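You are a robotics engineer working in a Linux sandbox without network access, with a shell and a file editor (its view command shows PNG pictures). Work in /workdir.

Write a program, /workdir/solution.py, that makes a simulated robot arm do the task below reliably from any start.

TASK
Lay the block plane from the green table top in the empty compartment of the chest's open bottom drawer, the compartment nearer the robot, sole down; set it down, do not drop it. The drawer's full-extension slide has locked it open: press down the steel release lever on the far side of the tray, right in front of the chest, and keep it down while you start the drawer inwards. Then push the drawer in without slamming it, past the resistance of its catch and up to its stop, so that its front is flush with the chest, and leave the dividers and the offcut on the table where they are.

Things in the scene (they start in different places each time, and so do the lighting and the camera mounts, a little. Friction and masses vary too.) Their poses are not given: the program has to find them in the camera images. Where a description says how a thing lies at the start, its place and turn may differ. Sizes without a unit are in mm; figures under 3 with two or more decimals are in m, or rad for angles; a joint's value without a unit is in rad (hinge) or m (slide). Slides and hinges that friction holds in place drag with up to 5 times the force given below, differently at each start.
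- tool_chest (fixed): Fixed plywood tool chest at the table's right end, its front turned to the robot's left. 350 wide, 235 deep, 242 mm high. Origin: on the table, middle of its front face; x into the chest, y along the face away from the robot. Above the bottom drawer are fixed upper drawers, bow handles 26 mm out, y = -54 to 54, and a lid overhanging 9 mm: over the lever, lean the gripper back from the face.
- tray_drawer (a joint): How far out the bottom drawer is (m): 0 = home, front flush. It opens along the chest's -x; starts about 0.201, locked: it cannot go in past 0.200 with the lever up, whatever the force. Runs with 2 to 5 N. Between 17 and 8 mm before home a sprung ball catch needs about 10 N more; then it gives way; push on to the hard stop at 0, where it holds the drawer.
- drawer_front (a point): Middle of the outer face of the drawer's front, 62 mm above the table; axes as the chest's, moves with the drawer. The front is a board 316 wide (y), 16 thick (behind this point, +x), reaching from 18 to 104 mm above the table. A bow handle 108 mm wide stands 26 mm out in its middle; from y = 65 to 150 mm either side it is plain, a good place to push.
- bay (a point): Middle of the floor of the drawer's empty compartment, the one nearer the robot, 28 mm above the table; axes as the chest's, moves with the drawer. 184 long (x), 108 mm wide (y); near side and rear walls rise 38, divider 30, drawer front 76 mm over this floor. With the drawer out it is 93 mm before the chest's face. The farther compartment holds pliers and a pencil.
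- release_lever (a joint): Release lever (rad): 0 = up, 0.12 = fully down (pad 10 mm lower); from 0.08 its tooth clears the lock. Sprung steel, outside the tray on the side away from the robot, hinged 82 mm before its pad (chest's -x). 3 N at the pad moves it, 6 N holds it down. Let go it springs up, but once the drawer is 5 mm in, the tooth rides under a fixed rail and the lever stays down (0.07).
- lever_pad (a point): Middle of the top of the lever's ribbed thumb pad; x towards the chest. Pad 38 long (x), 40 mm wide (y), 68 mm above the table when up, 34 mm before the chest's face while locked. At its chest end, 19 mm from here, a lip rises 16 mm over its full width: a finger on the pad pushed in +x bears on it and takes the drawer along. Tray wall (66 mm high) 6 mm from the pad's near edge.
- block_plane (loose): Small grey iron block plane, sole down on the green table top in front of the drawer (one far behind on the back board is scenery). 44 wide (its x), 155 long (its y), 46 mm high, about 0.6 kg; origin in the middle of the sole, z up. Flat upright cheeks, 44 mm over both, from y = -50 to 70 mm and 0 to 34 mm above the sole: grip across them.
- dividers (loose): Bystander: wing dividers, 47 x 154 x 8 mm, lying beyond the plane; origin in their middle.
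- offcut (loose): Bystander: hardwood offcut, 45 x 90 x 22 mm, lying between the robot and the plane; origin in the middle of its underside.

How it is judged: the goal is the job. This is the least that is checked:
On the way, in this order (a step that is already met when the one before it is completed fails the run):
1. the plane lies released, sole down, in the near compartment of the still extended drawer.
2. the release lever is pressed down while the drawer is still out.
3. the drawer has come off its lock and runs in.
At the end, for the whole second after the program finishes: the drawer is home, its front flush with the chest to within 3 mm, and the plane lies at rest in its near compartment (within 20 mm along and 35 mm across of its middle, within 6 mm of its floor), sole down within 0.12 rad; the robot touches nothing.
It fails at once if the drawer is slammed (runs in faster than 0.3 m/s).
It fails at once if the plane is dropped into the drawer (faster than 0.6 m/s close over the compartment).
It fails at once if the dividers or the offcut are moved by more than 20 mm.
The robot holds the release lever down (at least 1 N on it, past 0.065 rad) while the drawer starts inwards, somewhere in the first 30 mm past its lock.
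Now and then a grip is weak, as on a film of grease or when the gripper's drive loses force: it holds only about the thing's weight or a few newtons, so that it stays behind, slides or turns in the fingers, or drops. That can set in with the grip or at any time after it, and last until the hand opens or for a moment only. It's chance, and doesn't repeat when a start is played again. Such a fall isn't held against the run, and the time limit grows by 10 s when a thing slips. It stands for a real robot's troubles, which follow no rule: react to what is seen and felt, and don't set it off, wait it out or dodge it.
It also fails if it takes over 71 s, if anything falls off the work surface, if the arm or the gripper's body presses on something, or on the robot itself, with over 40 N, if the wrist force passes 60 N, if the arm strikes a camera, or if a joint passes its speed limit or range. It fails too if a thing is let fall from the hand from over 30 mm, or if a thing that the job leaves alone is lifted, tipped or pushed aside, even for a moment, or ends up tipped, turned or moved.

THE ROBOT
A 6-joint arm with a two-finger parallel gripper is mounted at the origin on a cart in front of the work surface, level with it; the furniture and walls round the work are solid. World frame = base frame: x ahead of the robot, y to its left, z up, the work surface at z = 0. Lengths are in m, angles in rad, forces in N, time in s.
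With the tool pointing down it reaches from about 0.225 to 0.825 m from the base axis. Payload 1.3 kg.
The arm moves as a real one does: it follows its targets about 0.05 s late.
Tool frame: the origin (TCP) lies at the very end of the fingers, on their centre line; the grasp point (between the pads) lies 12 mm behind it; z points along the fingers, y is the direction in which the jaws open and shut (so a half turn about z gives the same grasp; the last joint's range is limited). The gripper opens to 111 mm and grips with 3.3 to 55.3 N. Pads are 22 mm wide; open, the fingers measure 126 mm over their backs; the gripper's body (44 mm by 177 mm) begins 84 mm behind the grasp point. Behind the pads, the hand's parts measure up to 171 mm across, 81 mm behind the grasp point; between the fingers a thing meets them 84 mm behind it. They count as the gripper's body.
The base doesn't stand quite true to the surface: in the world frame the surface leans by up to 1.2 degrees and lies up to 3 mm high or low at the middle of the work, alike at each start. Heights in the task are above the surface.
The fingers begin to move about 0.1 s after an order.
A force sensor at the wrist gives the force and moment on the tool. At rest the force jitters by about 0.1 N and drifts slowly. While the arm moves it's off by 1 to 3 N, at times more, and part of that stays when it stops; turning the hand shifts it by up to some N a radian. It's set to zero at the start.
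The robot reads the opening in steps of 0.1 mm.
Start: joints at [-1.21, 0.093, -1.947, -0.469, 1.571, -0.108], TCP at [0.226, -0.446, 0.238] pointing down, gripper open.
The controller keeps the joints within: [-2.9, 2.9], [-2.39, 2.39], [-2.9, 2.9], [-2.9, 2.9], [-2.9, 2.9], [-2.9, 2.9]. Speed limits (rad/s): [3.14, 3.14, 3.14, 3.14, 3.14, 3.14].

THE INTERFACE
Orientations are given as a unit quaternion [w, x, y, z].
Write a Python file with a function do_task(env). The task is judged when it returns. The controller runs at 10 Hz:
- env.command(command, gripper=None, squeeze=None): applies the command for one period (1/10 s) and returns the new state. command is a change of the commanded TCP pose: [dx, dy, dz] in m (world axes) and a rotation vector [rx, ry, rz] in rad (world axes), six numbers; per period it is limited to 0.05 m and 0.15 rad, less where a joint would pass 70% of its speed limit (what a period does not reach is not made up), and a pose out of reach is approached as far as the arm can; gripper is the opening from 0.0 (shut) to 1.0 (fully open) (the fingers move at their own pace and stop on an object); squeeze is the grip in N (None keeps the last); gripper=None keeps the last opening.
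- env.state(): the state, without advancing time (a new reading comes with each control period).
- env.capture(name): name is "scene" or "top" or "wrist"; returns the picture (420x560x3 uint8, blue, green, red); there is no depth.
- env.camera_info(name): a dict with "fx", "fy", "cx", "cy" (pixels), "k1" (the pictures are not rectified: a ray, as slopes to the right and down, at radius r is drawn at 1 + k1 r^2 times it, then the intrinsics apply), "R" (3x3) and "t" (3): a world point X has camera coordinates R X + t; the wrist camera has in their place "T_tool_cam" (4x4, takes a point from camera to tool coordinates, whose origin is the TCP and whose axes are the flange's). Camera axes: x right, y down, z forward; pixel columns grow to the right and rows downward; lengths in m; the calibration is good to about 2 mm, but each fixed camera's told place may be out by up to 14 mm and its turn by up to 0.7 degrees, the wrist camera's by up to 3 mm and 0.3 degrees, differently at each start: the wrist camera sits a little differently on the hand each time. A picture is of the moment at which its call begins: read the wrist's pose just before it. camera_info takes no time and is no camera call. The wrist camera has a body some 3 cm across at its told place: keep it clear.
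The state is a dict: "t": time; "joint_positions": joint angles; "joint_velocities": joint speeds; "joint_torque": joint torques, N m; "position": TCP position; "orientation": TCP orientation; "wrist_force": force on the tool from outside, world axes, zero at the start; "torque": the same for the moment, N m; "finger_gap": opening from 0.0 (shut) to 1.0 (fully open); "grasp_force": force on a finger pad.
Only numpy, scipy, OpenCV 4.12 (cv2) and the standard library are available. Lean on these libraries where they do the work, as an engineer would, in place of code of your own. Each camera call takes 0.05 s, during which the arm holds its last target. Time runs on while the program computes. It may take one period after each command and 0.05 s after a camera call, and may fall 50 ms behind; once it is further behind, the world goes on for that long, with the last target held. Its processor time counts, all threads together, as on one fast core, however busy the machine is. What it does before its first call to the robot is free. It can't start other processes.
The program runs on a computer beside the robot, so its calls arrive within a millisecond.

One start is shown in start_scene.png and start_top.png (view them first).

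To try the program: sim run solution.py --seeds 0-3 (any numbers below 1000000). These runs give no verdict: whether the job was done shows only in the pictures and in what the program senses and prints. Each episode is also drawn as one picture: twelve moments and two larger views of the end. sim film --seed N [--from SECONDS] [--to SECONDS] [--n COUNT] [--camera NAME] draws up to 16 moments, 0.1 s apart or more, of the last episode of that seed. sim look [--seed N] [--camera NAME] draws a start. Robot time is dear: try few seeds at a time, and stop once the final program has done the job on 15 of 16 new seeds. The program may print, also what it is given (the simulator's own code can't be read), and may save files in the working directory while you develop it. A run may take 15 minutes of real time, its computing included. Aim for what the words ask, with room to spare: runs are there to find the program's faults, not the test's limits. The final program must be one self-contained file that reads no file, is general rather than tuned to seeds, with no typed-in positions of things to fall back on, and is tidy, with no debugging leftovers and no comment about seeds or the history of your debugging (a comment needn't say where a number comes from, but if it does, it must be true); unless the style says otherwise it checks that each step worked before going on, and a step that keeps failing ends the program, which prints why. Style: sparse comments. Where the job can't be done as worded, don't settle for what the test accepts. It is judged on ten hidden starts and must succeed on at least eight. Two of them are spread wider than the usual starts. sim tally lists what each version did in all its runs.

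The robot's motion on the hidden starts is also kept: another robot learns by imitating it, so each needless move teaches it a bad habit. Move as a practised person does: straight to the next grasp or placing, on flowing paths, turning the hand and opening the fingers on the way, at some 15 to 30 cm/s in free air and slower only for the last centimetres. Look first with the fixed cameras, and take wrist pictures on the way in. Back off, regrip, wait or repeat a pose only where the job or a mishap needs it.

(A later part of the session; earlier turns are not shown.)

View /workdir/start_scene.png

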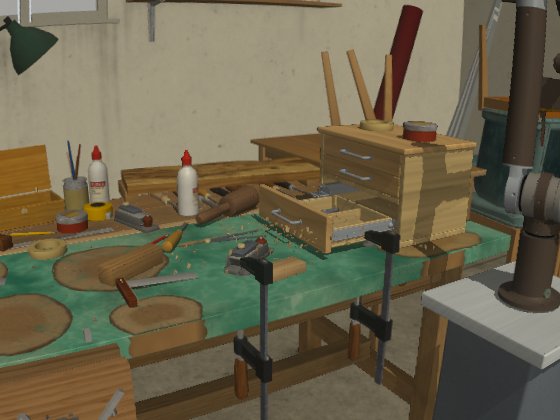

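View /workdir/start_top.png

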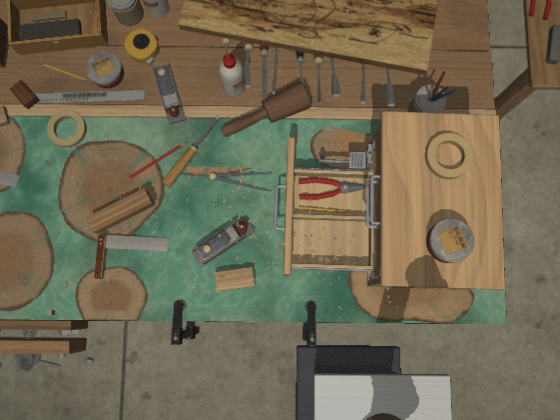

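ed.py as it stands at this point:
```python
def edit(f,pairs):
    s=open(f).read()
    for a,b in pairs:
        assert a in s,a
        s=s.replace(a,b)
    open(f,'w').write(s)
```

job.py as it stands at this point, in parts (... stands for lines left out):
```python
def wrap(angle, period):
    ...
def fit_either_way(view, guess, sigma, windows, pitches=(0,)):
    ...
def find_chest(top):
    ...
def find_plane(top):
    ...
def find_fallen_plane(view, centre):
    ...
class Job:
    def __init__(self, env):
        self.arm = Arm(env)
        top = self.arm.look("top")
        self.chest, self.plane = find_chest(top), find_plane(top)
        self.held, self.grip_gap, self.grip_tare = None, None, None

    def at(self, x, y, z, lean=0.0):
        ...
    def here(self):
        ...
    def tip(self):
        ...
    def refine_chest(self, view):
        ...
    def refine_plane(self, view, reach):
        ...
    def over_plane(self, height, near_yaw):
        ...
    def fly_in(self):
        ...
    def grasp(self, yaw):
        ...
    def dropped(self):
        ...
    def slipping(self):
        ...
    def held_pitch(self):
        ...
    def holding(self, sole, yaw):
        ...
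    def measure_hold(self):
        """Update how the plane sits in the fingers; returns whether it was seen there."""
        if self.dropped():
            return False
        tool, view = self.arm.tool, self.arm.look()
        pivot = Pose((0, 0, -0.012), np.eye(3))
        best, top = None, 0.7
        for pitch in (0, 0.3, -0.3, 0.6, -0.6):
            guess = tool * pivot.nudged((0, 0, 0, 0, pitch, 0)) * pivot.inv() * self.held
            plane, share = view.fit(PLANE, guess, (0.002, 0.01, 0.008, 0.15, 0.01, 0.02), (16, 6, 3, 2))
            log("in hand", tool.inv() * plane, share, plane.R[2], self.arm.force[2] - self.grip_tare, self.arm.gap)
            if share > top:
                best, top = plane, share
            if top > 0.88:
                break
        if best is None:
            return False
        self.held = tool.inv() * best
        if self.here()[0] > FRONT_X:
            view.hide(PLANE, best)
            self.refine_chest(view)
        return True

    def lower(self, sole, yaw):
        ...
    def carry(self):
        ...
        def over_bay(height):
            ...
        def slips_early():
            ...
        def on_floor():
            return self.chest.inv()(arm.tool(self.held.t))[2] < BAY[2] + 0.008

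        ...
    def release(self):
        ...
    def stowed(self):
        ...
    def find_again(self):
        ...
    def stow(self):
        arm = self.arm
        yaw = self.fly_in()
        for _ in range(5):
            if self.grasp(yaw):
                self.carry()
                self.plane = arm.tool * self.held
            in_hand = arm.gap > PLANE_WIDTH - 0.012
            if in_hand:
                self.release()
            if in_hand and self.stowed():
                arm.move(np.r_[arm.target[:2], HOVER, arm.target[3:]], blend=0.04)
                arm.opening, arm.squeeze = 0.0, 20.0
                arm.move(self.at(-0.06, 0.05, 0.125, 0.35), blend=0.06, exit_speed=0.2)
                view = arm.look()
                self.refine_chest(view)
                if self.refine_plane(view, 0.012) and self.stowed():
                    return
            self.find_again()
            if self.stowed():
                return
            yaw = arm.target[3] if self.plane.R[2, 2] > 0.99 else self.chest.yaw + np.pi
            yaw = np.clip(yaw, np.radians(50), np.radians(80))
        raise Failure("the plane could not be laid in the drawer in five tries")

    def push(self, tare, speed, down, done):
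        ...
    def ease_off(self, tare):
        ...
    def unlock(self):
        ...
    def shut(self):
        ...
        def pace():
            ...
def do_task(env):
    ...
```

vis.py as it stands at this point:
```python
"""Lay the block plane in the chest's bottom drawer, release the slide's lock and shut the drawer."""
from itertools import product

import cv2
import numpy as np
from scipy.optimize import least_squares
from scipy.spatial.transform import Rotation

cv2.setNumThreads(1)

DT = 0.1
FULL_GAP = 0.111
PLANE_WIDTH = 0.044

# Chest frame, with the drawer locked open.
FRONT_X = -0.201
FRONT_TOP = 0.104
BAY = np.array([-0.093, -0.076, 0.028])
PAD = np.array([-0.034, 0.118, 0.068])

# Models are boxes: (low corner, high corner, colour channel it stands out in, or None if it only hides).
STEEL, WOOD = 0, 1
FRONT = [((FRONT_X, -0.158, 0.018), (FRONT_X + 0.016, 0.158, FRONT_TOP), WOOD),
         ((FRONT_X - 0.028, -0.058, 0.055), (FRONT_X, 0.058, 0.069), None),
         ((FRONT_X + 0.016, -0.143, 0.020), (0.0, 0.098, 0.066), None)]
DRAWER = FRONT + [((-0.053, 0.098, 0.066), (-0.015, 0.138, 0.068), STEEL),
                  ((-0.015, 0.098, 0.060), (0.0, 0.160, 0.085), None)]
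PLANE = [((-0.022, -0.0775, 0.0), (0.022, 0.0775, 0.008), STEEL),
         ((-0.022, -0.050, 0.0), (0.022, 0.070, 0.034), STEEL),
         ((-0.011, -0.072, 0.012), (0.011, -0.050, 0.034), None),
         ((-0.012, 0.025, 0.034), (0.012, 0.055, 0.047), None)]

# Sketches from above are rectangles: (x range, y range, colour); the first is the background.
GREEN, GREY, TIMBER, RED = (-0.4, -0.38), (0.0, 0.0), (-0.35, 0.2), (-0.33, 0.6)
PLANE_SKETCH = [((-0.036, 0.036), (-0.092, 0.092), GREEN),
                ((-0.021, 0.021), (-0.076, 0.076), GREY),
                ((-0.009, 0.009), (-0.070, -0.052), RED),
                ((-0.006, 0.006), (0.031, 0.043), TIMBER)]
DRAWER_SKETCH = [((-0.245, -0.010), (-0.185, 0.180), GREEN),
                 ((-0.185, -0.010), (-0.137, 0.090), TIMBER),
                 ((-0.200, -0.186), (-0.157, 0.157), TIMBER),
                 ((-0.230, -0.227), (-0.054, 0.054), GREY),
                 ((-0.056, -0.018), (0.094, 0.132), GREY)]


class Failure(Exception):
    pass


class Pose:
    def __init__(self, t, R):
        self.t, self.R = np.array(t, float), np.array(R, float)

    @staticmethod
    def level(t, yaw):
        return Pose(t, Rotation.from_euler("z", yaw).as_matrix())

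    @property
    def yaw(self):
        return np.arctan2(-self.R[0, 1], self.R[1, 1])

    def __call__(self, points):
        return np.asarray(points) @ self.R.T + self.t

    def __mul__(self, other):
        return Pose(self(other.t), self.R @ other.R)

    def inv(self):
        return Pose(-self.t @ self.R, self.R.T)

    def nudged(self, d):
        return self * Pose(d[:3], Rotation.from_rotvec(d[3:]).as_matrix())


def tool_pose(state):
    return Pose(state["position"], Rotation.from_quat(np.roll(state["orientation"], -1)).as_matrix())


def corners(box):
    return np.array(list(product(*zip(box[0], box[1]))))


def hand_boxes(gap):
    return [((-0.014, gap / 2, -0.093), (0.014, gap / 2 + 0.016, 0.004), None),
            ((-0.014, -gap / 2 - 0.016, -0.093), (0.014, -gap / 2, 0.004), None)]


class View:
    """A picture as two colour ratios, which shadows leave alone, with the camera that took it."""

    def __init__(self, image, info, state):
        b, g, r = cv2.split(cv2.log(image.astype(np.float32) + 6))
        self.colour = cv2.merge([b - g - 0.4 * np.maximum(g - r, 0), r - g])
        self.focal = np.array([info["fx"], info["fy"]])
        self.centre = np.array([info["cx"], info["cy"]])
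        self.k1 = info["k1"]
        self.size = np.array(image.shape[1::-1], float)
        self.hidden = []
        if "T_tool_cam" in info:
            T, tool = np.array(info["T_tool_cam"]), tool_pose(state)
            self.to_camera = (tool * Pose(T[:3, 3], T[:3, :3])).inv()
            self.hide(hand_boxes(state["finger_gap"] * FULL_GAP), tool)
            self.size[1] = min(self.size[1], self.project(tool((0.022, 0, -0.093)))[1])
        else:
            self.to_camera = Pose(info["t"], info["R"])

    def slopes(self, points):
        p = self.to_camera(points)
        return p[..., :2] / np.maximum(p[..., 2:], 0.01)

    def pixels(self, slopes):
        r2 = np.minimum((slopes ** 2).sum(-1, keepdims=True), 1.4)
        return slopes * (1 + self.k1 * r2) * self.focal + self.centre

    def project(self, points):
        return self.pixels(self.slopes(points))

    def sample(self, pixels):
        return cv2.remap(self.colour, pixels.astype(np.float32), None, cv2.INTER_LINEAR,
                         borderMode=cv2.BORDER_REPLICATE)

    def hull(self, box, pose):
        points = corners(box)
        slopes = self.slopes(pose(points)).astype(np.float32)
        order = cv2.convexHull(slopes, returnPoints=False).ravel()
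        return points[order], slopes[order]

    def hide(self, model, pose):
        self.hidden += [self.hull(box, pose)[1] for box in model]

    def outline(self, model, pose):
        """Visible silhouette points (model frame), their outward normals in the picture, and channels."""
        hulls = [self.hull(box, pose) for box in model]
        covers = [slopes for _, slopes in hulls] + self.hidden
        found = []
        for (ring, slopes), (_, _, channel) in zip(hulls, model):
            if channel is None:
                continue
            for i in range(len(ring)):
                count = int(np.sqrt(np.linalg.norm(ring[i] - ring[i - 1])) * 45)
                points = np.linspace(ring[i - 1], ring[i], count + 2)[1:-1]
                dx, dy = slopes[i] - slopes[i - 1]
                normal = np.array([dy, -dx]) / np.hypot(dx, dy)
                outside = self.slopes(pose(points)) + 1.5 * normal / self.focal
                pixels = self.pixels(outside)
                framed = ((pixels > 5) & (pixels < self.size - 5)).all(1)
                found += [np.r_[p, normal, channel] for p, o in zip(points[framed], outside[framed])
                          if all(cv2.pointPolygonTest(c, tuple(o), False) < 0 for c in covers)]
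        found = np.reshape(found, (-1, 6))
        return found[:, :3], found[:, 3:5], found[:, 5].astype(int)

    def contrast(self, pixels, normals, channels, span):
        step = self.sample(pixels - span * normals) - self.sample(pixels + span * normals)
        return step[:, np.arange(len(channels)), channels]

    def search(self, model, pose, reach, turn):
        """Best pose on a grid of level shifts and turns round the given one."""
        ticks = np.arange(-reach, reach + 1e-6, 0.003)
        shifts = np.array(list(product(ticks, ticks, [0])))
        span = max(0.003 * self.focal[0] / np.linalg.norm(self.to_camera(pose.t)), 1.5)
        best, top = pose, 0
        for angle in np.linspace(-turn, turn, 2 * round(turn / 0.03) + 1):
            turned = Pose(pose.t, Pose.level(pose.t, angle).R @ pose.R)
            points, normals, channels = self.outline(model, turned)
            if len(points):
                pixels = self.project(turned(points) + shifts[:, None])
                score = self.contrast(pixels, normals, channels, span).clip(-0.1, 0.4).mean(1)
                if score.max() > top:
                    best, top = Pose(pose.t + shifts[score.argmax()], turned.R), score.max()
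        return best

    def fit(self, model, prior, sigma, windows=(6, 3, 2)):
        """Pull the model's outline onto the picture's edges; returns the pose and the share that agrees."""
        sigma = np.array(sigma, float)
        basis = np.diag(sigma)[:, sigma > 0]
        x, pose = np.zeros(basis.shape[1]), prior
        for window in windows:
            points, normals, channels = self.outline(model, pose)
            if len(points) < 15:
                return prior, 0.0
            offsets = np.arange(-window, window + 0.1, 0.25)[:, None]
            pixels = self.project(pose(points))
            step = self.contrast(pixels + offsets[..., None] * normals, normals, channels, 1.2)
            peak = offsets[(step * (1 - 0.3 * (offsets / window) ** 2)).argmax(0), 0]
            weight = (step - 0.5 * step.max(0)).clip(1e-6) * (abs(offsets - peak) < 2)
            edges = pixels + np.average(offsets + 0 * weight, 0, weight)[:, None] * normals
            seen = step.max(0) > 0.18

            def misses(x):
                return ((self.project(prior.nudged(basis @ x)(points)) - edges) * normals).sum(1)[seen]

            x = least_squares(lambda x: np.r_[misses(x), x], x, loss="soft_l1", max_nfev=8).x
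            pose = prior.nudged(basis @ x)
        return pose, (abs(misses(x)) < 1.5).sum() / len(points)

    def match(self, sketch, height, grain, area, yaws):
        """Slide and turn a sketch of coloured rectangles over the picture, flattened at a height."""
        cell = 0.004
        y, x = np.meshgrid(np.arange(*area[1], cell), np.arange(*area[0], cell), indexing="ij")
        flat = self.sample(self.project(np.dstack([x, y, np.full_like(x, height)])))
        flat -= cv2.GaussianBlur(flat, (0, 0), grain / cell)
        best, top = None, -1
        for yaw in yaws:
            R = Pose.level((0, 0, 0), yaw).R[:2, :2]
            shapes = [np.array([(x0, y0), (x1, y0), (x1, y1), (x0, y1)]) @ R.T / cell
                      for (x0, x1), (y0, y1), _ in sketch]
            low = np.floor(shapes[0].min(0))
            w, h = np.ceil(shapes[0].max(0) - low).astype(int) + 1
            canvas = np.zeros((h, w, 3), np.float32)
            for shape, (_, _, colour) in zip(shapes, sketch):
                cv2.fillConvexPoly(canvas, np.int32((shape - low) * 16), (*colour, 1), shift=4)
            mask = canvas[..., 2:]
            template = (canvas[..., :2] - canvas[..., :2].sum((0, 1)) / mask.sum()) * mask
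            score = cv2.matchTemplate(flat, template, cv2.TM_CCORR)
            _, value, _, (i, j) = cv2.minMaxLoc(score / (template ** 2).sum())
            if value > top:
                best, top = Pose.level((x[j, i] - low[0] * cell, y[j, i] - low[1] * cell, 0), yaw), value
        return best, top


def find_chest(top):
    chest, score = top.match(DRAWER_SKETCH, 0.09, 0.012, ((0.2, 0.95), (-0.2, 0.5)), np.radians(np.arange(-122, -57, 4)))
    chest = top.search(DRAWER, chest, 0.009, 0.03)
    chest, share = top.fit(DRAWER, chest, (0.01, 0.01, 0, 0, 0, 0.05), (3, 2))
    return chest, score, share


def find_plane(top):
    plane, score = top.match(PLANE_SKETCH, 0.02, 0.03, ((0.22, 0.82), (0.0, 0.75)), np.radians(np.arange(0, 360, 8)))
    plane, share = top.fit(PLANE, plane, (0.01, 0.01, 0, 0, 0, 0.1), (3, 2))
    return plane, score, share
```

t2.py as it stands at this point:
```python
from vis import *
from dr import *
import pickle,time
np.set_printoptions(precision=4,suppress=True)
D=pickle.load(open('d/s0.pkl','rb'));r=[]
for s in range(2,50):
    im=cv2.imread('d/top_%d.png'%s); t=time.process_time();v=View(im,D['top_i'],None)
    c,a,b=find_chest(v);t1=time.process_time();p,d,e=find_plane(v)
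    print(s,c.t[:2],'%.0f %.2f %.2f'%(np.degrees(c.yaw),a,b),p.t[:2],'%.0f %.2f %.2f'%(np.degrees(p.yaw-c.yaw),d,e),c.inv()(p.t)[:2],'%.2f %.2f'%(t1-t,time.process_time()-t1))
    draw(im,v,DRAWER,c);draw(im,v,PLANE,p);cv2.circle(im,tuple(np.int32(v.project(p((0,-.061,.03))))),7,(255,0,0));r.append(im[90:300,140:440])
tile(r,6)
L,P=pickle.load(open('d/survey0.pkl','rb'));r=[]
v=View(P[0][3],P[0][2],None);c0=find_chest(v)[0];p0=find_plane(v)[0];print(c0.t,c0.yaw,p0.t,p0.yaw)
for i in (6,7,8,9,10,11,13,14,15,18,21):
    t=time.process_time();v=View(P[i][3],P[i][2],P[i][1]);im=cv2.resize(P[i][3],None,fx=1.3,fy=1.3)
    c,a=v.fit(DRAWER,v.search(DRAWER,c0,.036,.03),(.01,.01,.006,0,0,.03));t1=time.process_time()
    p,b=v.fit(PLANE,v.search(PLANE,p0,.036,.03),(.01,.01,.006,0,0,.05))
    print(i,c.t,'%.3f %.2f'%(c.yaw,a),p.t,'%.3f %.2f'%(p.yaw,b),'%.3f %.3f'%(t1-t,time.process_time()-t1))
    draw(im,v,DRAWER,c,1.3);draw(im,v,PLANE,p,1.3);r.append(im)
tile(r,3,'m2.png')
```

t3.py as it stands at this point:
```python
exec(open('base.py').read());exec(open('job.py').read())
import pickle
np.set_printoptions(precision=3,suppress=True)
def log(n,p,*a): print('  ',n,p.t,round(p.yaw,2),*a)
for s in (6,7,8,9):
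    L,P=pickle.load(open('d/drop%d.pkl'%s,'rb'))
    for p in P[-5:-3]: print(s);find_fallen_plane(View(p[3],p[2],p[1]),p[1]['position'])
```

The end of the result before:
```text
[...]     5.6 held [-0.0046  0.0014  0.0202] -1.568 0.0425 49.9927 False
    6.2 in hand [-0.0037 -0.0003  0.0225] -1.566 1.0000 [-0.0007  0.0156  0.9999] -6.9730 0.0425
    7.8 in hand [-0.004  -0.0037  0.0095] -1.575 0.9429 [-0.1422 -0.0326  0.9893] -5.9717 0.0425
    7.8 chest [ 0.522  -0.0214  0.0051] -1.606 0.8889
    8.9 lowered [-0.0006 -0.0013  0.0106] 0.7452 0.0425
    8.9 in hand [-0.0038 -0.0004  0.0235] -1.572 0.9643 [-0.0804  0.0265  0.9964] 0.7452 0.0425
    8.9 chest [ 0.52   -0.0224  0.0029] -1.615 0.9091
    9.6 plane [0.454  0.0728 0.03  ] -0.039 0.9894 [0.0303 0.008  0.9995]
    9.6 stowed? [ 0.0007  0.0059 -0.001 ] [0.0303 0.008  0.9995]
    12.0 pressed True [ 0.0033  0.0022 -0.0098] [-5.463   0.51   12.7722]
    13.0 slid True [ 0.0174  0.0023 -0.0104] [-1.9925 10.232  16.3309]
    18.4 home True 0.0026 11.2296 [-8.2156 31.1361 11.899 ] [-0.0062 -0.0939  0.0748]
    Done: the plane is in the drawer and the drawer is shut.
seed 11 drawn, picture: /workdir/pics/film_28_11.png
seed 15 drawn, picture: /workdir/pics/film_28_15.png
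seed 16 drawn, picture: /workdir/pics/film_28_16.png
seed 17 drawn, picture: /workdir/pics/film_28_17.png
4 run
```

```bash
cd /workdir; python3 - <<'E'
from ed import edit
edit('job.py',[("for pitch in (0, 0.3, -0.3, 0.6, -0.6):","for pitch, window in ((0, 5), (0, 16), (0.3, 16), (-0.3, 16), (0.6, 16), (-0.6, 16)):"),("(16, 6, 3, 2)","(window, 5, 3, 2)"),
("BAY[2] + 0.008","BAY[2] + 0.011"),("up < 0.006","up < 0.012"),("z - 0.001","z + 0.002"),
("        self.arm = Arm(env)\n","        self.arm = Arm(env)\n"),
("            yaw = np.clip(yaw, np.radians(50), np.radians(80))","            yaw = np.clip(yaw, np.radians(50), np.radians(80))  # keeps the last joint in range")])
edit('base.py',[("= 0.201","= 0.201")] if False else [("PLANE_WIDTH = 0.044\n","PLANE_WIDTH = 0.044\n\n")])
E
cat > build.sh <<'E'
cat base.py job.py | grep -v '^ *log(' > solution.py
E
sh build.sh; awk 'length>120' solution.py; cat solution.py
```

```bash
cd /workdir; sed -n 255,400p solution.py; cat > t5.py <<'E'
exec(open('base.py').read());exec(open('job.py').read())
import pickle
o=[]
def log(n,p,s,*a): o.append('%.2f'%s)
D=pickle.load(open('d/s0.pkl','rb'))
for s in range(2,50):
    v=View(cv2.imread('d/top_%d.png'%s),D['top_i'],None);find_chest(v);find_plane(v)
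print(sorted(o[::2])[:8],sorted(o[1::2])[:8]);o=[]
for s in (6,7,8,9):
    L,P=pickle.load(open('d/drop%d.pkl'%s,'rb'))
    for p in P[-5:-3]: o=[];find_fallen_plane(View(p[3],p[2],p[1]),p[1]['position']);print(s,o)
E
python3 t5.py
```

```text
        route = np.array([start, self.at(0.27, -0.21, 0.325), self.at(0, -0.10, 0.325), self.at(-0.17, -0.06, 0.25), end])
"""Lay the block plane in the chest's bottom drawer, release the slide's lock and shut the drawer."""
from collections import namedtuple
from itertools import product

import cv2
import numpy as np
from scipy.optimize import least_squares
from scipy.spatial.transform import Rotation

cv2.setNumThreads(1)

DT = 0.1
FULL_GAP = 0.111
HALF_FINGER = 0.011
ARM_OFFSET = 0.054  # of the arm's plane from the base axis
FOREARM_END = (-0.13, -0.1, 0)  # from the upright hand: along the arm, to its left
PLANE_WIDTH = 0.044

GRIP = 50.0
PUSH_LIMIT = 42.0
HOVER = 0.13
CARRY = 0.135
LEVER_LEAN = 0.53
LEVER_TURN = -0.3
PUSH_LEAN = 0.7
ANY_YAW = np.radians(np.arange(0, 360, 8))

# Chest frame, with the drawer locked open.
FRONT_X = -0.201
FRONT_TOP = 0.104
BAY = np.array([-0.093, -0.076, 0.028])
PAD = np.array([-0.034, 0.118, 0.068])

STEEL, WOOD, BRASS = range(3)

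# A convex piece of a model: the colour channel it stands out in (None: it only hides others),
# and whether it stands proud of the rest, so that its whole outline shows.
Part = namedtuple("Part", "points channel proud", defaults=(None, False))


def box(xs, ys, zs):
    return np.array(list(product(xs, ys, zs)))


def rings(y, profile):
    return np.array([(r * np.cos(a), y + r * np.sin(a), z)
                     for r, z in profile for a in np.radians(np.arange(0, 360, 30))])


DRAWER = [Part(box((FRONT_X, FRONT_X + 0.016), (-0.158, 0.158), (0.018, FRONT_TOP)), WOOD),
          Part(box((FRONT_X - 0.028, FRONT_X), (-0.058, 0.058), (0.055, 0.069))),
          Part(box((FRONT_X + 0.016, 0), (-0.143, 0.098), (0.020, 0.066))),
          Part(box((-0.053, -0.015), (0.098, 0.138), (0.066, 0.068)), STEEL),
          Part(box((-0.015, 0), (0.098, 0.160), (0.060, 0.085)))]
PLANE = [Part(box((-0.0217, 0.0217), (-0.0772, 0.0772), (0, 0.008)), STEEL),
         Part(box((-0.0217, -0.018), (-0.0495, 0.0695), (0.008, 0.033)), STEEL),
         Part(box((0.018, 0.0217), (-0.0495, 0.0695), (0.008, 0.033)), STEEL),
         Part(box((-0.018, 0.018), (0.030, 0.0625), (0.008, 0.0375)), STEEL),
         Part(box((-0.019, 0.019), (-0.048, 0.058), (0.008, 0.032))),
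         Part(rings(0.0405, [(0.009, 0.052)]), BRASS, True),
         Part(rings(-0.056, [(0.011, 0.017), (0.014, 0.027), (0.011, 0.038)]), WOOD, True)]

# Sketches from above are rectangles: (x range, y range, colour); the first is the background.
GREEN, GREY, TIMBER, RED = (-0.4, -0.38), (0.0, 0.0), (-0.35, 0.2), (-0.33, 0.6)
PLANE_SKETCH = [((-0.036, 0.036), (-0.092, 0.092), GREEN),
                ((-0.021, 0.021), (-0.076, 0.076), GREY),
                ((-0.009, 0.009), (-0.070, -0.052), RED),
                ((-0.006, 0.006), (0.031, 0.043), TIMBER)]
DRAWER_SKETCH = [((-0.245, -0.010), (-0.185, 0.180), GREEN),
                 ((-0.185, -0.010), (-0.137, 0.090), TIMBER),
                 ((-0.200, -0.186), (-0.157, 0.157), TIMBER),
                 ((-0.230, -0.227), (-0.054, 0.054), GREY),
                 ((-0.056, -0.018), (0.094, 0.132), GREY)]


class Failure(Exception):
    pass


class Pose:
    def __init__(self, t, R):
        self.t, self.R = np.array(t, float), np.array(R, float)

    @staticmethod
    def level(t, yaw):
        return Pose(t, Rotation.from_euler("z", yaw).as_matrix())

    @property
    def yaw(self):
        return np.arctan2(-self.R[0, 1], self.R[1, 1])

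    def __call__(self, points):
        return np.asarray(points) @ self.R.T + self.t

    def __mul__(self, other):
        return Pose(self(other.t), self.R @ other.R)

    def inv(self):
        return Pose(-self.t @ self.R, self.R.T)

    def nudged(self, d):
        return self * Pose(d[:3], Rotation.from_rotvec(d[3:]).as_matrix())


def tool_pose(state):
    return Pose(state["position"], Rotation.from_quat(np.roll(state["orientation"], -1)).as_matrix())


def fingers(gap):
    return [Part(np.r_[box((-0.013, 0.013), side * (gap / 2 + np.array([-0.002, 0.010])), [0.003]),
                       box((-0.014, 0.014), side * (gap / 2 + np.array([-0.002, 0.018])), [-0.093])])
            for side in (-1, 1)]


class View:
    """A picture as two colour ratios, which shadows leave alone, with the camera that took it."""

    def __init__(self, image, info, state, speed=0.0):
        b, g, r = cv2.split(cv2.log(image.astype(np.float32) + 6))
        steel = b - g - 0.4 * np.maximum(g - r, 0)
        self.colour = cv2.merge([steel, r - g, -steel])
        self.focal = np.array([info["fx"], info["fy"]])
        self.centre = np.array([info["cx"], info["cy"]])
        self.k1 = info["k1"]
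        self.size = np.array(image.shape[1::-1], float)
        self.span = 1.2 + 6 * speed  # half the width of an edge in pixels; motion blurs it
        self.hidden = []
        if "T_tool_cam" in info:
            T, tool = np.array(info["T_tool_cam"]), tool_pose(state)
            self.to_camera = (tool * Pose(T[:3, 3], T[:3, :3])).inv()
            self.hide(fingers(state["finger_gap"] * FULL_GAP), tool)
            self.size[1] = min(self.size[1], self.project(tool((0.022, 0, -0.093)))[1])
        else:
            self.to_camera = Pose(info["t"], info["R"])

    def slopes(self, points):
        p = self.to_camera(points)
        return p[..., :2] / np.maximum(p[..., 2:], 0.01)

    def pixels(self, slopes):
        r2 = np.minimum((slopes ** 2).sum(-1, keepdims=True), 1.4)
        return slopes * (1 + self.k1 * r2) * self.focal + self.centre

    def project(self, points):
        return self.pixels(self.slopes(points))

    def sample(self, pixels):
        return cv2.remap(self.colour, pixels.astype(np.float32), None, cv2.INTER_LINEAR,
                         borderMode=cv2.BORDER_REPLICATE)

    def hull(self, part, pose):
        points = part.points
        slopes = self.slopes(pose(points)).astype(np.float32)
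        order = cv2.convexHull(slopes, returnPoints=False).ravel()
        return points[order], slopes[order]

    def hide(self, model, pose):
        self.hidden += [self.hull(part, pose)[1] for part in model]

    def outline(self, model, pose):
        """Visible silhouette points (model frame), their outward normals in the picture, and channels."""
        hulls = [self.hull(part, pose) for part in model]
        found = []
        for (ring, slopes), (_, channel, proud) in zip(hulls, model):
            if channel is None:
                continue
            covers = self.hidden + ([] if proud else [hull for _, hull in hulls])
            for i in range(len(ring)):
                count = 1 if proud else int(np.sqrt(np.linalg.norm(ring[i] - ring[i - 1])) * 45)
                points = np.linspace(ring[i - 1], ring[i], count + 2)[1:-1]
                dx, dy = slopes[i] - slopes[i - 1]
                normal = np.array([dy, -dx]) / np.hypot(dx, dy)
                outside = self.slopes(pose(points)) + 1.5 * normal / self.focal
                pixels = self.pixels(outside)
                framed = ((pixels > 5) & (pixels < self.size - 5)).all(1)
                found += [np.r_[p, normal, channel] for p, o in zip(points[framed], outside[framed])
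                          if all(cv2.pointPolygonTest(c, tuple(o), False) < 0 for c in covers)]
        found = np.reshape(found, (-1, 6))
        return found[:, :3], found[:, 3:5], found[:, 5].astype(int)

    def contrast(self, pixels, normals, channels, span):
        step = self.sample(pixels - span * normals) - self.sample(pixels + span * normals)
        return step[:, np.arange(len(channels)), channels]

    def search(self, model, pose, reach, turn):
        """Best pose on a grid of level shifts and turns round the given one."""
        ticks = np.arange(-reach, reach + 1e-6, 0.003)
        shifts = np.array(list(product(ticks, ticks, [0])))
        span = max(0.003 * self.focal[0] / np.linalg.norm(self.to_camera(pose.t)), self.span)
        best, top = pose, 0
        for angle in np.linspace(-turn, turn, 2 * round(turn / 0.03) + 1):
            turned = Pose(pose.t, Pose.level(pose.t, angle).R @ pose.R)
            points, normals, channels = self.outline(model, turned)
            if len(points):
                pixels = self.project(turned(points) + shifts[:, None])
                score = self.contrast(pixels, normals, channels, span).clip(-0.1, 0.4).mean(1)
                if score.max() > top:
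                    best, top = Pose(pose.t + shifts[score.argmax()], turned.R), score.max()
        return best

    def fit(self, model, prior, sigma, windows=(6, 3, 2)):
        """Pull the model's outline onto the picture's edges; returns the pose and the share that agrees."""
        sigma = np.array(sigma, float)
        basis = np.diag(sigma)[:, sigma > 0]
        x, pose = np.zeros(basis.shape[1]), prior
        for window in windows:
            points, normals, channels = self.outline(model, pose)
            if len(points) < 15:
                return prior, 0.0
            offsets = np.arange(-window, window + 0.1, 0.25)[:, None]
            pixels = self.project(pose(points))
            step = self.contrast(pixels + offsets[..., None] * normals, normals, channels, self.span)
            peak = offsets[(step * (1 - 0.3 * (offsets / window) ** 2)).argmax(0), 0]
            weight = (step - 0.5 * step.max(0)).clip(1e-6) * (abs(offsets - peak) < self.span + 0.8)
            edges = pixels + np.average(offsets + 0 * weight, 0, weight)[:, None] * normals
            seen = step.max(0) > 0.16

            def misses(x):
                return ((self.project(prior.nudged(basis @ x)(points)) - edges) * normals).sum(1)[seen]

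            x = least_squares(lambda x: np.r_[misses(x), x], x, loss="soft_l1", max_nfev=8).x
            pose = prior.nudged(basis @ x)
        return pose, (abs(misses(x)) < 0.9 + self.span / 2).sum() / len(points)

    def match(self, sketch, height, grain, area, yaws, weights=(1, 1)):
        """Slide and turn a sketch of coloured rectangles over the picture, flattened at a height."""
        cell = 0.004
        y, x = np.meshgrid(np.arange(*area[1], cell), np.arange(*area[0], cell), indexing="ij")
        pixels = self.project(np.dstack([x, y, np.full_like(x, height)])).astype(np.float32)
        clear = np.ones(self.size[::-1].astype(int), np.uint8)
        for hull in self.hidden:
            cv2.fillConvexPoly(clear, np.int32(self.pixels(hull)), 0)
        flat = self.sample(pixels)[..., :2].copy()
        flat[cv2.remap(clear, pixels, None, cv2.INTER_NEAREST) == 0] = GREEN
        flat -= cv2.GaussianBlur(flat, (0, 0), grain / cell)
        best, top = None, -1
        for yaw in yaws:
            R = Pose.level((0, 0, 0), yaw).R[:2, :2]
            shapes = [np.array([(x0, y0), (x1, y0), (x1, y1), (x0, y1)]) @ R.T / cell
                      for (x0, x1), (y0, y1), _ in sketch]
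            low = np.floor(shapes[0].min(0))
            w, h = np.ceil(shapes[0].max(0) - low).astype(int) + 1
            canvas = np.zeros((h, w, 3), np.float32)
            for shape, (_, _, colour) in zip(shapes, sketch):
                cv2.fillConvexPoly(canvas, np.int32((shape - low) * 16), (*colour, 1), shift=4)
            mask = canvas[..., 2:]
            template = (canvas[..., :2] - canvas[..., :2].sum((0, 1)) / mask.sum()) * mask * np.float32(weights)
            score = cv2.matchTemplate(flat, template, cv2.TM_CCORR)
            _, value, _, (i, j) = cv2.minMaxLoc(score / (template ** 2).sum())
            if value > top:
                best, top = Pose.level((x[j, i] - low[0] * cell, y[j, i] - low[1] * cell, 0), yaw), value
        return best


def hand_rotation(yaw, lean, roll):
    """Fingers down, camera side facing the yaw; lean tips the wrist to that side, roll to the right of it."""
    return Rotation.from_euler("ZYX", [yaw, lean, np.pi + roll])


def extent(motion):
    return max(np.linalg.norm(motion[:3]), np.linalg.norm(motion[3:]))


class Arm:
    """Steers towards targets (x, y, z, yaw, lean, roll) with bounded acceleration, so that moves run together."""

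    SCALE = np.array([1, 1, 1, 0.21, 0.25, 0.25])
    ACCELERATION = 0.8
    LAG = 0.55

    def __init__(self, env):
        self.env = env
        self.state = env.state()
        tool = self.tool
        yaw, lean, roll = Rotation.from_matrix(tool.R * (1, -1, -1)).as_euler("ZYX")
        self.target = np.r_[tool.t, yaw, lean, roll]
        self.velocity = np.zeros(6)
        self.sent = tool.t, Rotation.from_matrix(tool.R)
        self.free, self.doubt = True, 0.005 ** 2
        self.opening, self.squeeze = FULL_GAP, GRIP

    @property
    def tool(self):
        return tool_pose(self.state)

    @property
    def force(self):
        return np.array(self.state["wrist_force"])

    @property
    def gap(self):
        return self.state["finger_gap"] * FULL_GAP

    def look(self, camera="wrist"):
        state, speed = self.env.state(), extent(self.velocity * self.SCALE)
        return View(self.env.capture(camera), self.env.camera_info(camera), state, speed)

    def step(self, velocity=(0, 0, 0, 0, 0, 0)):
        jolt = np.linalg.norm((velocity - self.velocity) * self.SCALE)
        self.velocity = np.array(velocity, float)
        self.target = self.target + self.velocity * DT
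        position, rotation = self.target[:3], hand_rotation(*self.target[3:])
        shift, turn = position - self.sent[0], (rotation * self.sent[1].inv()).as_rotvec()
        self.state = self.env.command(np.r_[shift, turn], self.opening / FULL_GAP, self.squeeze)
        if self.free:
            # The controller's own target can't be read: filter it from the hand, which trails it in free air.
            self.doubt += 0.0002 ** 2
            gain = self.doubt / (self.doubt + (0.001 + 0.4 * np.linalg.norm(shift) + 0.05 * jolt) ** 2)
            self.doubt *= 1 - gain
            slant = (Rotation.from_matrix(self.tool.R) * rotation.inv()).as_rotvec()
            position = position + gain * (self.tool.t - position + self.LAG * shift)
            rotation = Rotation.from_rotvec(gain * (slant + self.LAG * turn)) * rotation
        self.sent = position, rotation

    def move(self, goal, speed=0.28, blend=0.0, exit_speed=0.0, until=None):
        """Head for the goal, handing over within blend of it; returns whether until() cut the move short."""
        while not (until and until()):
            way = (goal - self.target) * self.SCALE
            distance = extent(way)
            if distance <= max(blend, exit_speed * DT, 0.0003):
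                return False
            change = self.ACCELERATION * DT
            brake = 0.8 * change
            pace = min(speed, distance / DT,
                       np.sqrt((exit_speed + brake / 2) ** 2 + 2 * brake / DT * distance) - brake / 2)
            wish = way / distance * pace - self.velocity * self.SCALE
            self.step(self.velocity + wish * min(1, change / max(extent(wish), 1e-9)) / self.SCALE)
        return True


def wrap(angle, period):
< truncated lines 333-364 >
... pitches in ((0, [0]), (0.035, [0, 0.27, -0.27]), (0.065, [0.55, -0.55])):
        guess = view.match(PLANE_SKETCH, height + 0.02, 0.03, area, ANY_YAW, weights=(1, 0))
        guess.t[2] = height
        plane, share = fit_either_way(view, guess, (0.02, 0.02, 0.03, 0.3, 0.2, 0.15), (12, 8, 4, 2), pitches)
        if share > top:
            best, top = plane, share
        if top > 0.85:
            break
    return best


class Job:
    def __init__(self, env):
        self.arm = Arm(env)
        top = self.arm.look("top")
        self.chest, self.plane = find_chest(top), find_plane(top)
        self.held, self.grip_gap, self.grip_tare = None, None, None

    def at(self, x, y, z, lean=0.0, turn=0.0):
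        """Arm target in the chest's frame, the camera turned away from the chest."""
        return np.r_[self.chest((x, y, z)), self.chest.yaw + np.pi + turn, lean, 0]

    def here(self):
        return self.chest.inv()(self.arm.tool.t)

    def tip(self):
        """Chest x of the leaning fingers' leading edge."""
        return self.chest.inv()(self.arm.tool((-HALF_FINGER, 0, 0)))[0]

    def cramped(self):
        """Whether the end of the forearm hangs over the chest's lid when the hand is in the bay."""
        bay = self.chest(BAY)
        heading = np.arctan2(bay[1], bay[0]) - np.arcsin(ARM_OFFSET / np.hypot(*bay[:2]))
        return self.chest.inv()(Pose.level(bay, heading)(FOREARM_END))[1] > -0.2

    def refine_chest(self, view):
        chest, share = view.fit(DRAWER, view.search(DRAWER, self.chest, 0.015, 0), (0.003, 0.003, 0.001, 0, 0, 0.008))
        if share > 0.65:
            self.chest = chest

    def refine_plane(self, view, reach):
        guess = view.search(PLANE, self.plane, reach, 0)
        plane, share = fit_either_way(view, guess, (0.01, 0.01, 0.003, 0.03, 0.03, 0.08), (8, 3, 2))
        if share > 0.65:
            self.plane = plane
        return share > 0.65

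    def over_plane(self, height, near_yaw):
        """Arm target with the jaws across the cheeks, leaning only to the camera's side if the plane does."""
        yaw = near_yaw + wrap(self.plane.yaw + np.pi / 2 - near_yaw, np.pi)
        lean = np.arcsin(self.plane.R[:2, 2] @ (np.cos(yaw), np.sin(yaw)))
        lean = min(lean, 0.6) if lean > 0.08 else 0.0
        offset = hand_rotation(yaw, lean, 0).apply((0, 0, 0.02 - height))
        return np.r_[self.plane((0, 0.004, 0.02)) + offset, yaw, lean, 0]

    def fly_in(self):
        """Over the chest towards the plane, measuring the drawer in passing; returns the grasp's yaw."""
        arm = self.arm
        start, end = arm.target, self.over_plane(HOVER, np.radians(65))
        route = np.array([start, self.at(0.27, -0.21, 0.325), self.at(0, -0.10, 0.325), self.at(-0.17, -0.06, 0.25), end])
        run = np.r_[0, np.linalg.norm(np.diff(route[:, :3], axis=0), axis=1).cumsum()]
        route[:, 3] = np.interp(run, (0, run[-1] - 0.05), (start[3], end[3]))
        for goal in route[1:4]:
            arm.move(goal, blend=0.06, exit_speed=0.2)
        for _ in range(2):
            view = arm.look()
            guess = view.search(DRAWER, self.chest, 0.045, 0.06)
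            chest, share = view.fit(DRAWER, guess, (0.01, 0.01, 0.003, 0, 0, 0.03))
            if share > 0.5:
                self.plane.t[:2] += (chest((FRONT_X, 0, 0)) - self.chest((FRONT_X, 0, 0)))[:2]
                self.chest = chest
                return end[3]
            arm.move(self.at(-0.14, 0, 0.27))
        raise Failure("the wrist camera does not show the drawer where the top camera did")

    def grasp(self, yaw):
        arm = self.arm
        arm.opening, arm.squeeze = 0.07, GRIP
        arm.move(self.over_plane(HOVER, yaw), blend=0.05, exit_speed=0.1)
        seen = self.refine_plane(arm.look(), 0.027)
        arm.move(self.over_plane(HOVER, yaw), blend=0.03)
        arm.move(self.over_plane(0.065, yaw), blend=0.02)
        if not (self.refine_plane(arm.look(), 0.006 if seen else 0.027) or seen):
            return False

        # A higher hold keeps the gripper's body above the drawer's front, and the forearm above the lid.
        body = self.chest.inv()(self.plane(box((-0.089, 0.089), (-0.022, 0.03), [0])))[:, 0]
        beside = body.max() > FRONT_X - 0.008 and self.plane.t[2] < 0.015
        tare = arm.force
        if arm.move(self.over_plane(0.018 if beside or self.cramped() else 0.008, yaw), speed=0.12,
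                    until=lambda: arm.force[2] - tare[2] > 10):
            arm.step()
            return False
        arm.free, arm.opening = False, 0.0
        arm.step()
        self.grip_tare = arm.force[2]
        for _ in range(12):
            gap = arm.gap
            arm.step()
            if arm.state["grasp_force"] > 1 and gap - arm.gap < 0.0005:
                break
        self.held, self.grip_gap = arm.tool.inv() * self.plane, arm.gap
        return abs(arm.gap - PLANE_WIDTH) < 0.004 and not self.slipping()

    def dropped(self):
        return self.arm.gap < 0.012

    def slipping(self):
        return self.arm.gap < self.grip_gap - 0.0008 or self.arm.state["grasp_force"] < 0.3 * GRIP

    def held_pitch(self):
        return np.arctan2(-self.held.R[0, 2], -self.held.R[2, 2])

    def holding(self, sole, yaw, roll=0.0):
        """Arm target that has the held plane over a point, levelled if the hand can lean back to do it."""
        lean = min(self.held_pitch(), 0.6) if self.held_pitch() > 0.08 else 0.0
        middle = np.array([0, 0, 0.025])
        return np.r_[sole + middle - hand_rotation(yaw, lean, roll).apply(self.held(middle)), yaw, lean, roll]

    def measure_hold(self):
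        """Update how the plane sits in the fingers; returns whether it was seen there."""
        if self.dropped():
            return False
        tool, view = self.arm.tool, self.arm.look()
        pivot = Pose((0, 0, -0.012), np.eye(3))
        best, top = None, 0.7
        for pitch, window in ((0, 5), (0, 16), (0.3, 16), (-0.3, 16), (0.6, 16), (-0.6, 16)):
            guess = tool * pivot.nudged((0, 0, 0, 0, pitch, 0)) * pivot.inv() * self.held
            plane, share = view.fit(PLANE, guess, (0.002, 0.01, 0.008, 0.15, 0.01, 0.02), (window, 5, 3, 2))
            if share > top:
                best, top = plane, share
            if top > 0.88:
                break
        if best is None:
            return False
        self.held = tool.inv() * best
        if self.here()[0] > FRONT_X:
            view.hide(PLANE, best)
            self.refine_chest(view)
        return True

    def lower(self, sole, yaw, roll=0.0):
        """Lower the held plane onto a point, until what is under it takes its weight."""
        arm = self.arm

        def borne(margin):
            return lambda: self.dropped() or arm.force[2] > self.grip_tare + margin

        def above(height):
            return self.holding(sole + (0, 0, height), yaw, roll)

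        speed, droop = 0.15, -0.078 * np.sin(self.held_pitch())
        if droop > 0.008:
            # A lighter grip lets a tilted plane swivel flat as it lands.
            arm.move(above(droop + 0.004), speed, exit_speed=0.05, until=borne(4))
            speed, arm.squeeze = 0.05, 15.0
        if not arm.move(above(0.004), speed, exit_speed=0.02, until=borne(4)):
            arm.move(above(-0.014), 0.022, until=borne(0))
        arm.velocity[:] = 0

    def carry(self):
        """Take the plane to the bay's floor; if the grip fails early, set it back. Returns whether it got there."""
        arm = self.arm
        origin, origin_yaw, yaw = self.plane.t, arm.target[3], self.chest.yaw + np.pi
        lift = arm.target + (0, 0, max(CARRY + 0.005 - origin[2], 0.07), 0, 0, 0)
        roll = 0.1 if self.cramped() else 0.0

        def over_bay(height):
            # Keep to the near side, clear of the upper drawers' handles.
            return self.holding(self.chest((BAY[0], BAY[1] - 0.013, height)), yaw, roll)

        def slips_early():
            return self.dropped() or (self.slipping() and self.here()[0] < FRONT_X - 0.13)

        def on_floor():
            return self.chest.inv()(arm.tool(self.held.t))[2] < BAY[2] + 0.011

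        failed = (arm.move(arm.target + (0, 0, 0.016, 0, 0, 0), speed=0.05, exit_speed=0.05, until=self.slipping)
                  or arm.move(lift, blend=0.065, until=self.slipping)
                  or not self.measure_hold() or self.held.t[2] > 0.031 or self.held_pitch() < -0.15
                  or arm.move(lift, blend=0.04, until=self.slipping))
        if not failed and arm.move(over_bay(CARRY), blend=0.007, until=slips_early):
            failed = True
            arm.move(self.holding(origin + (0, 0, 0.06), origin_yaw), blend=0.015, until=self.dropped)
        if failed:
            self.lower(origin, origin_yaw)
            return False

        self.measure_hold()
        for height in (CARRY - 0.03, CARRY):
            arm.move(over_bay(height), speed=0.15, blend=0.015, until=self.dropped)
            self.lower(self.chest(BAY), yaw, roll)
            if on_floor() or not self.measure_hold() or on_floor():
                break
        return on_floor() and not self.dropped()

    def release(self):
        arm = self.arm
        arm.opening = max(0.062, arm.gap)
        for _ in range(10):
            if self.dropped() or arm.gap > PLANE_WIDTH + 0.006:
                break
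            arm.step()
        arm.free = True

    def stowed(self):
        along, across, up = self.chest.inv()(self.plane.t) - BAY
        return abs(along) < 0.02 and abs(across) < 0.036 and up < 0.012 and self.plane.R[2, 2] > np.cos(0.11)

    def find_again(self):
        arm = self.arm
        arm.opening = 0.07
        x, y, z = self.here()
        arm.move(np.r_[arm.target[:2], max(z, HOVER + 0.03), arm.target[3:]], blend=0.005)
        bay, table = self.at(-0.11, BAY[1], 0.2), self.at(min(x, FRONT_X - 0.07), y, 0.24)
        for lookout in [arm.target] + ([bay, table] if x > FRONT_X - 0.08 else [table, bay]):
            arm.move(lookout)
            arm.velocity[:] = 0
            self.plane = find_fallen_plane(arm.look(), arm.tool.t)
            if self.plane is not None:
                return
        raise Failure("the plane is not to be seen lying sole down")

    def stow(self):
        arm = self.arm
        yaw = self.fly_in()
        for _ in range(5):
            laid = self.grasp(yaw) and self.carry()
            self.release()
            if laid:
                plane = arm.tool * self.held
                self.plane = Pose.level(plane.t, plane.yaw)
                arm.move(np.r_[arm.target[:2], HOVER - 0.01, arm.target[3:]], blend=0.025)
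                if self.refine_plane(arm.look(), 0.012) and self.stowed():
                    return
            self.find_again()
            if self.stowed():
                return
            yaw = arm.target[3] if self.plane.R[2, 2] > 0.99 else self.chest.yaw + np.pi
            yaw = np.clip(yaw, np.radians(50), np.radians(80))  # keeps the last joint in range
        raise Failure("the plane could not be laid in the drawer in five tries")

    def push(self, tare, speed, mark, down=0.0, firm=None):
        """Push inwards, yielding sideways and bearing down with a force, until the fingertips pass a mark.

        With firm, go on until they stall against that force. Returns False if the drawer jams first.
        """
        arm = self.arm
        last = -np.inf
        for _ in range(150):
            force = (tare - arm.force) @ self.chest.R
            stalled, last = self.tip() - last < 0.0006, self.tip()
            if last > mark and (firm is None or (stalled and force[0] > firm)):
                return True
            if np.linalg.norm(force) > PUSH_LIMIT:
                break
            pace = min(speed(), max(arm.velocity[:3] @ self.chest.R[:, 0], 0) + 0.04)
            give = -0.0005 * (force[1:] + (0, down))
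            arm.step(np.r_[self.chest.R @ np.r_[pace, give], 0, 0, 0])
        return False

    def ease_off(self):
        """Take the arm's spring out of a push before the fingers leave."""
        arm = self.arm
        arm.velocity[:] = 0
        arm.move(np.r_[arm.tool.t, arm.target[3:]], speed=0.15, blend=0.005)
        arm.velocity[:] = 0

    def unlock(self):
        arm = self.arm
        x, y, z = PAD + (0.003, 0.001, HALF_FINGER * np.sin(LEVER_LEAN))
        arm.free, arm.opening, arm.squeeze = True, 0.0, 20.0
        arm.move(self.at(x - 0.006, y, z + 0.035, LEVER_LEAN, LEVER_TURN), blend=0.015)
        arm.move(self.at(x, y, z + 0.005, LEVER_LEAN, LEVER_TURN), speed=0.08, exit_speed=0.03)
        tare, arm.free = arm.force, False
        pressed = arm.move(self.at(x, y, z - 0.025, LEVER_LEAN, LEVER_TURN), speed=0.025,
                           until=lambda: arm.force[2] - tare[2] > 10)
        moved = (pressed and self.here()[2] < z + 0.002
                 and self.push(tare, lambda: 0.04, self.tip() + 0.014, down=11))
        self.ease_off()
        arm.move(self.at(-0.06, y, HOVER, LEVER_LEAN, LEVER_TURN), blend=0.03)
        return moved

    def shut(self):
        """Push the drawer home by its front; returns False if it turns out to be still locked."""
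        arm, y, z = self.arm, -0.095, 0.074
        arm.free = True
        arm.move(self.at(FRONT_X - 0.025, y, HOVER + 0.005, PUSH_LEAN), blend=0.025)
        arm.move(self.at(FRONT_X - 0.02, y, z, PUSH_LEAN), blend=0.012)
        arm.move(self.at(FRONT_X - 0.008, y, z, PUSH_LEAN), speed=0.08, exit_speed=0.03)
        tare, arm.free = arm.force, False

        def pace():
            return 0.06 if self.tip() < FRONT_X + 0.022 else np.clip(-2.5 * (self.tip() + 0.02), 0.04, 0.15)

        if not self.push(tare, pace, -0.028):
            stuck = self.tip()
            self.ease_off()
            arm.move(self.at(stuck - 0.03, y, z, PUSH_LEAN), blend=0.01)
            if stuck > FRONT_X + 0.01:
                raise Failure(f"the drawer jams {-stuck * 1000:.0f} mm before home")
            arm.move(self.at(stuck - 0.03, y, HOVER + 0.015, PUSH_LEAN), blend=0.015)
            arm.move(self.at(-0.1, 0.05, HOVER + 0.005, LEVER_LEAN, LEVER_TURN), blend=0.04)
            return False

        # The catch resists too, but before the last few millimetres.
        drag = (tare - arm.force) @ self.chest.R[:, 0]
        home = self.push(tare, lambda: 0.04, -0.007, firm=min(drag + 15, 36))
        stop = self.tip()
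        self.ease_off()
        arm.move(self.at(stop - 0.045, y, z + 0.015, PUSH_LEAN), speed=0.15)
        arm.step()
        if not home:
            raise Failure(f"the drawer stops {-stop * 1000:.0f} mm before home")
        return True


def do_task(env):
    try:
        job = Job(env)
        job.stow()
        if not any(job.unlock() and job.shut() for _ in range(3)):
            raise Failure("the drawer did not come off its lock in three tries")
        print("Done: the plane is in the drawer and the drawer is shut.")
    except Failure as why:
        print("Stopped:", why)
```

```text
def hand_rotation(yaw, lean, roll):
    """Fingers down, camera side facing the yaw; lean tips the wrist to that side, roll to the right of it."""
    return Rotation.from_euler("ZYX", [yaw, lean, np.pi + roll])


def extent(motion):
    return max(np.linalg.norm(motion[:3]), np.linalg.norm(motion[3:]))


class Arm:
    """Steers towards targets (x, y, z, yaw, lean, roll) with bounded acceleration, so that moves run together."""

    SCALE = np.array([1, 1, 1, 0.21, 0.25, 0.25])
    ACCELERATION = 0.8
    LAG = 0.55

    def __init__(self, env):
        self.env = env
        self.state = env.state()
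        tool = self.tool
        yaw, lean, roll = Rotation.from_matrix(tool.R * (1, -1, -1)).as_euler("ZYX")
        self.target = np.r_[tool.t, yaw, lean, roll]
        self.velocity = np.zeros(6)
        self.sent = tool.t, Rotation.from_matrix(tool.R)
        self.free, self.doubt = True, 0.005 ** 2
        self.opening, self.squeeze = FULL_GAP, GRIP

    @property
    def tool(self):
        return tool_pose(self.state)

    @property
    def force(self):
        return np.array(self.state["wrist_force"])

    @property
    def gap(self):
        return self.state["finger_gap"] * FULL_GAP

    def look(self, camera="wrist"):
        state, speed = self.env.state(), extent(self.velocity * self.SCALE)
        return View(self.env.capture(camera), self.env.camera_info(camera), state, speed)

    def step(self, velocity=(0, 0, 0, 0, 0, 0)):
        jolt = np.linalg.norm((velocity - self.velocity) * self.SCALE)
        self.velocity = np.array(velocity, float)
        self.target = self.target + self.velocity * DT
        position, rotation = self.target[:3], hand_rotation(*self.target[3:])
        shift, turn = position - self.sent[0], (rotation * self.sent[1].inv()).as_rotvec()
        self.state = self.env.command(np.r_[shift, turn], self.opening / FULL_GAP, self.squeeze)
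        if self.free:
            # The controller's own target can't be read: filter it from the hand, which trails it in free air.
            self.doubt += 0.0002 ** 2
            gain = self.doubt / (self.doubt + (0.001 + 0.4 * np.linalg.norm(shift) + 0.05 * jolt) ** 2)
            self.doubt *= 1 - gain
            slant = (Rotation.from_matrix(self.tool.R) * rotation.inv()).as_rotvec()
            position = position + gain * (self.tool.t - position + self.LAG * shift)
            rotation = Rotation.from_rotvec(gain * (slant + self.LAG * turn)) * rotation
        self.sent = position, rotation

    def move(self, goal, speed=0.28, blend=0.0, exit_speed=0.0, until=None):
        """Head for the goal, handing over within blend of it; returns whether until() cut the move short."""
        while not (until and until()):
            way = (goal - self.target) * self.SCALE
            distance = extent(way)
            if distance <= max(blend, exit_speed * DT, 0.0003):
                return False
            change = self.ACCELERATION * DT
            brake = 0.8 * change
            pace = min(speed, distance / DT,
                       np.sqrt((exit_speed + brake / 2) ** 2 + 2 * brake / DT * distance) - brake / 2)
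            wish = way / distance * pace - self.velocity * self.SCALE
            self.step(self.velocity + wish * min(1, change / max(extent(wish), 1e-9)) / self.SCALE)
        return True


def wrap(angle, period):
    return (angle + period / 2) % period - period / 2


def fit_either_way(view, guess, sigma, windows, pitches=(0,)):
    """Best fit of the plane, whose outline is much the same both ways round."""
    starts = [guess.nudged((0, 0, 0, 0, 0, turn)).nudged((0, 0, 0, pitch, 0, 0))
              for turn, pitch in product((0, np.pi), pitches)]
    return max((view.fit(PLANE, start, sigma, windows) for start in starts), key=lambda fit: fit[1])


def find_chest(top):
    yaws = np.radians(np.arange(-122, -57, 4))
    guess = top.match(DRAWER_SKETCH, 0.09, 0.012, ((0.2, 0.95), (-0.2, 0.5)), yaws)
    chest, share = top.fit(DRAWER, top.search(DRAWER, guess, 0.036, 0.06), (0.01, 0.01, 0, 0, 0, 0.05), (3, 2))
    if share < 0.35:
        raise Failure("the top camera does not show the open drawer")
    return chest


def find_plane(top):
    guess = top.match(PLANE_SKETCH, 0.02, 0.03, ((0.22, 0.82), (0.1, 0.75)), ANY_YAW)
    plane, share = fit_either_way(top, guess, (0.01, 0.01, 0, 0, 0, 0.1), (3, 2))
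    if share < 0.3:
        raise Failure("the top camera does not show the block plane")
    return plane


def find_fallen_plane(view, centre):
    """Look for the plane on the table, in the tray, or leaning on the drawer; None if it isn't there."""
    area = [(c - 0.24, c + 0.24) for c in centre[:2]]
    best, top = None, 0.72
    for height, pitches in ((0, [0]), (0.035, [0, 0.27, -0.27]), (0.065, [0.55, -0.55])):
        guess = view.match(PLANE_SKETCH, height + 0.02, 0.03, area, ANY_YAW, weights=(1, 0))
        guess.t[2] = height
        plane, share = fit_either_way(view, guess, (0.02, 0.02, 0.03, 0.3, 0.2, 0.15), (12, 8, 4, 2), pitches)
        if share > top:
            best, top = plane, share
        if top > 0.85:
            break
    return best


class Job:
    def __init__(self, env):
        self.arm = Arm(env)
        top = self.arm.look("top")
        self.chest, self.plane = find_chest(top), find_plane(top)
        self.held, self.grip_gap, self.grip_tare = None, None, None

    def at(self, x, y, z, lean=0.0, turn=0.0):
        """Arm target in the chest's frame, the camera turned away from the chest."""
        return np.r_[self.chest((x, y, z)), self.chest.yaw + np.pi + turn, lean, 0]

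    def here(self):
        return self.chest.inv()(self.arm.tool.t)

    def tip(self):
        """Chest x of the leaning fingers' leading edge."""
        return self.chest.inv()(self.arm.tool((-HALF_FINGER, 0, 0)))[0]

    def cramped(self):
        """Whether the end of the forearm hangs over the chest's lid when the hand is in the bay."""
        bay = self.chest(BAY)
        heading = np.arctan2(bay[1], bay[0]) - np.arcsin(ARM_OFFSET / np.hypot(*bay[:2]))
        return self.chest.inv()(Pose.level(bay, heading)(FOREARM_END))[1] > -0.2

    def refine_chest(self, view):
        chest, share = view.fit(DRAWER, view.search(DRAWER, self.chest, 0.015, 0), (0.003, 0.003, 0.001, 0, 0, 0.008))
        if share > 0.65:
['0.64', '0.64', '0.65', '0.67', '0.68', '0.69', '0.72', '0.73'] ['0.74', '0.77', '0.78', '0.85', '0.88', '0.88', '0.88', '0.88']
6 ['1.00']
6 ['0.41', '0.43', '0.41']
7 ['0.97']
7 ['0.35', '0.51', '0.15']
8 ['0.52', '0.53', '0.53']
8 ['0.62', '0.61', '0.59']
9 ['1.00']
9 ['0.46', '0.46', '0.27']
```

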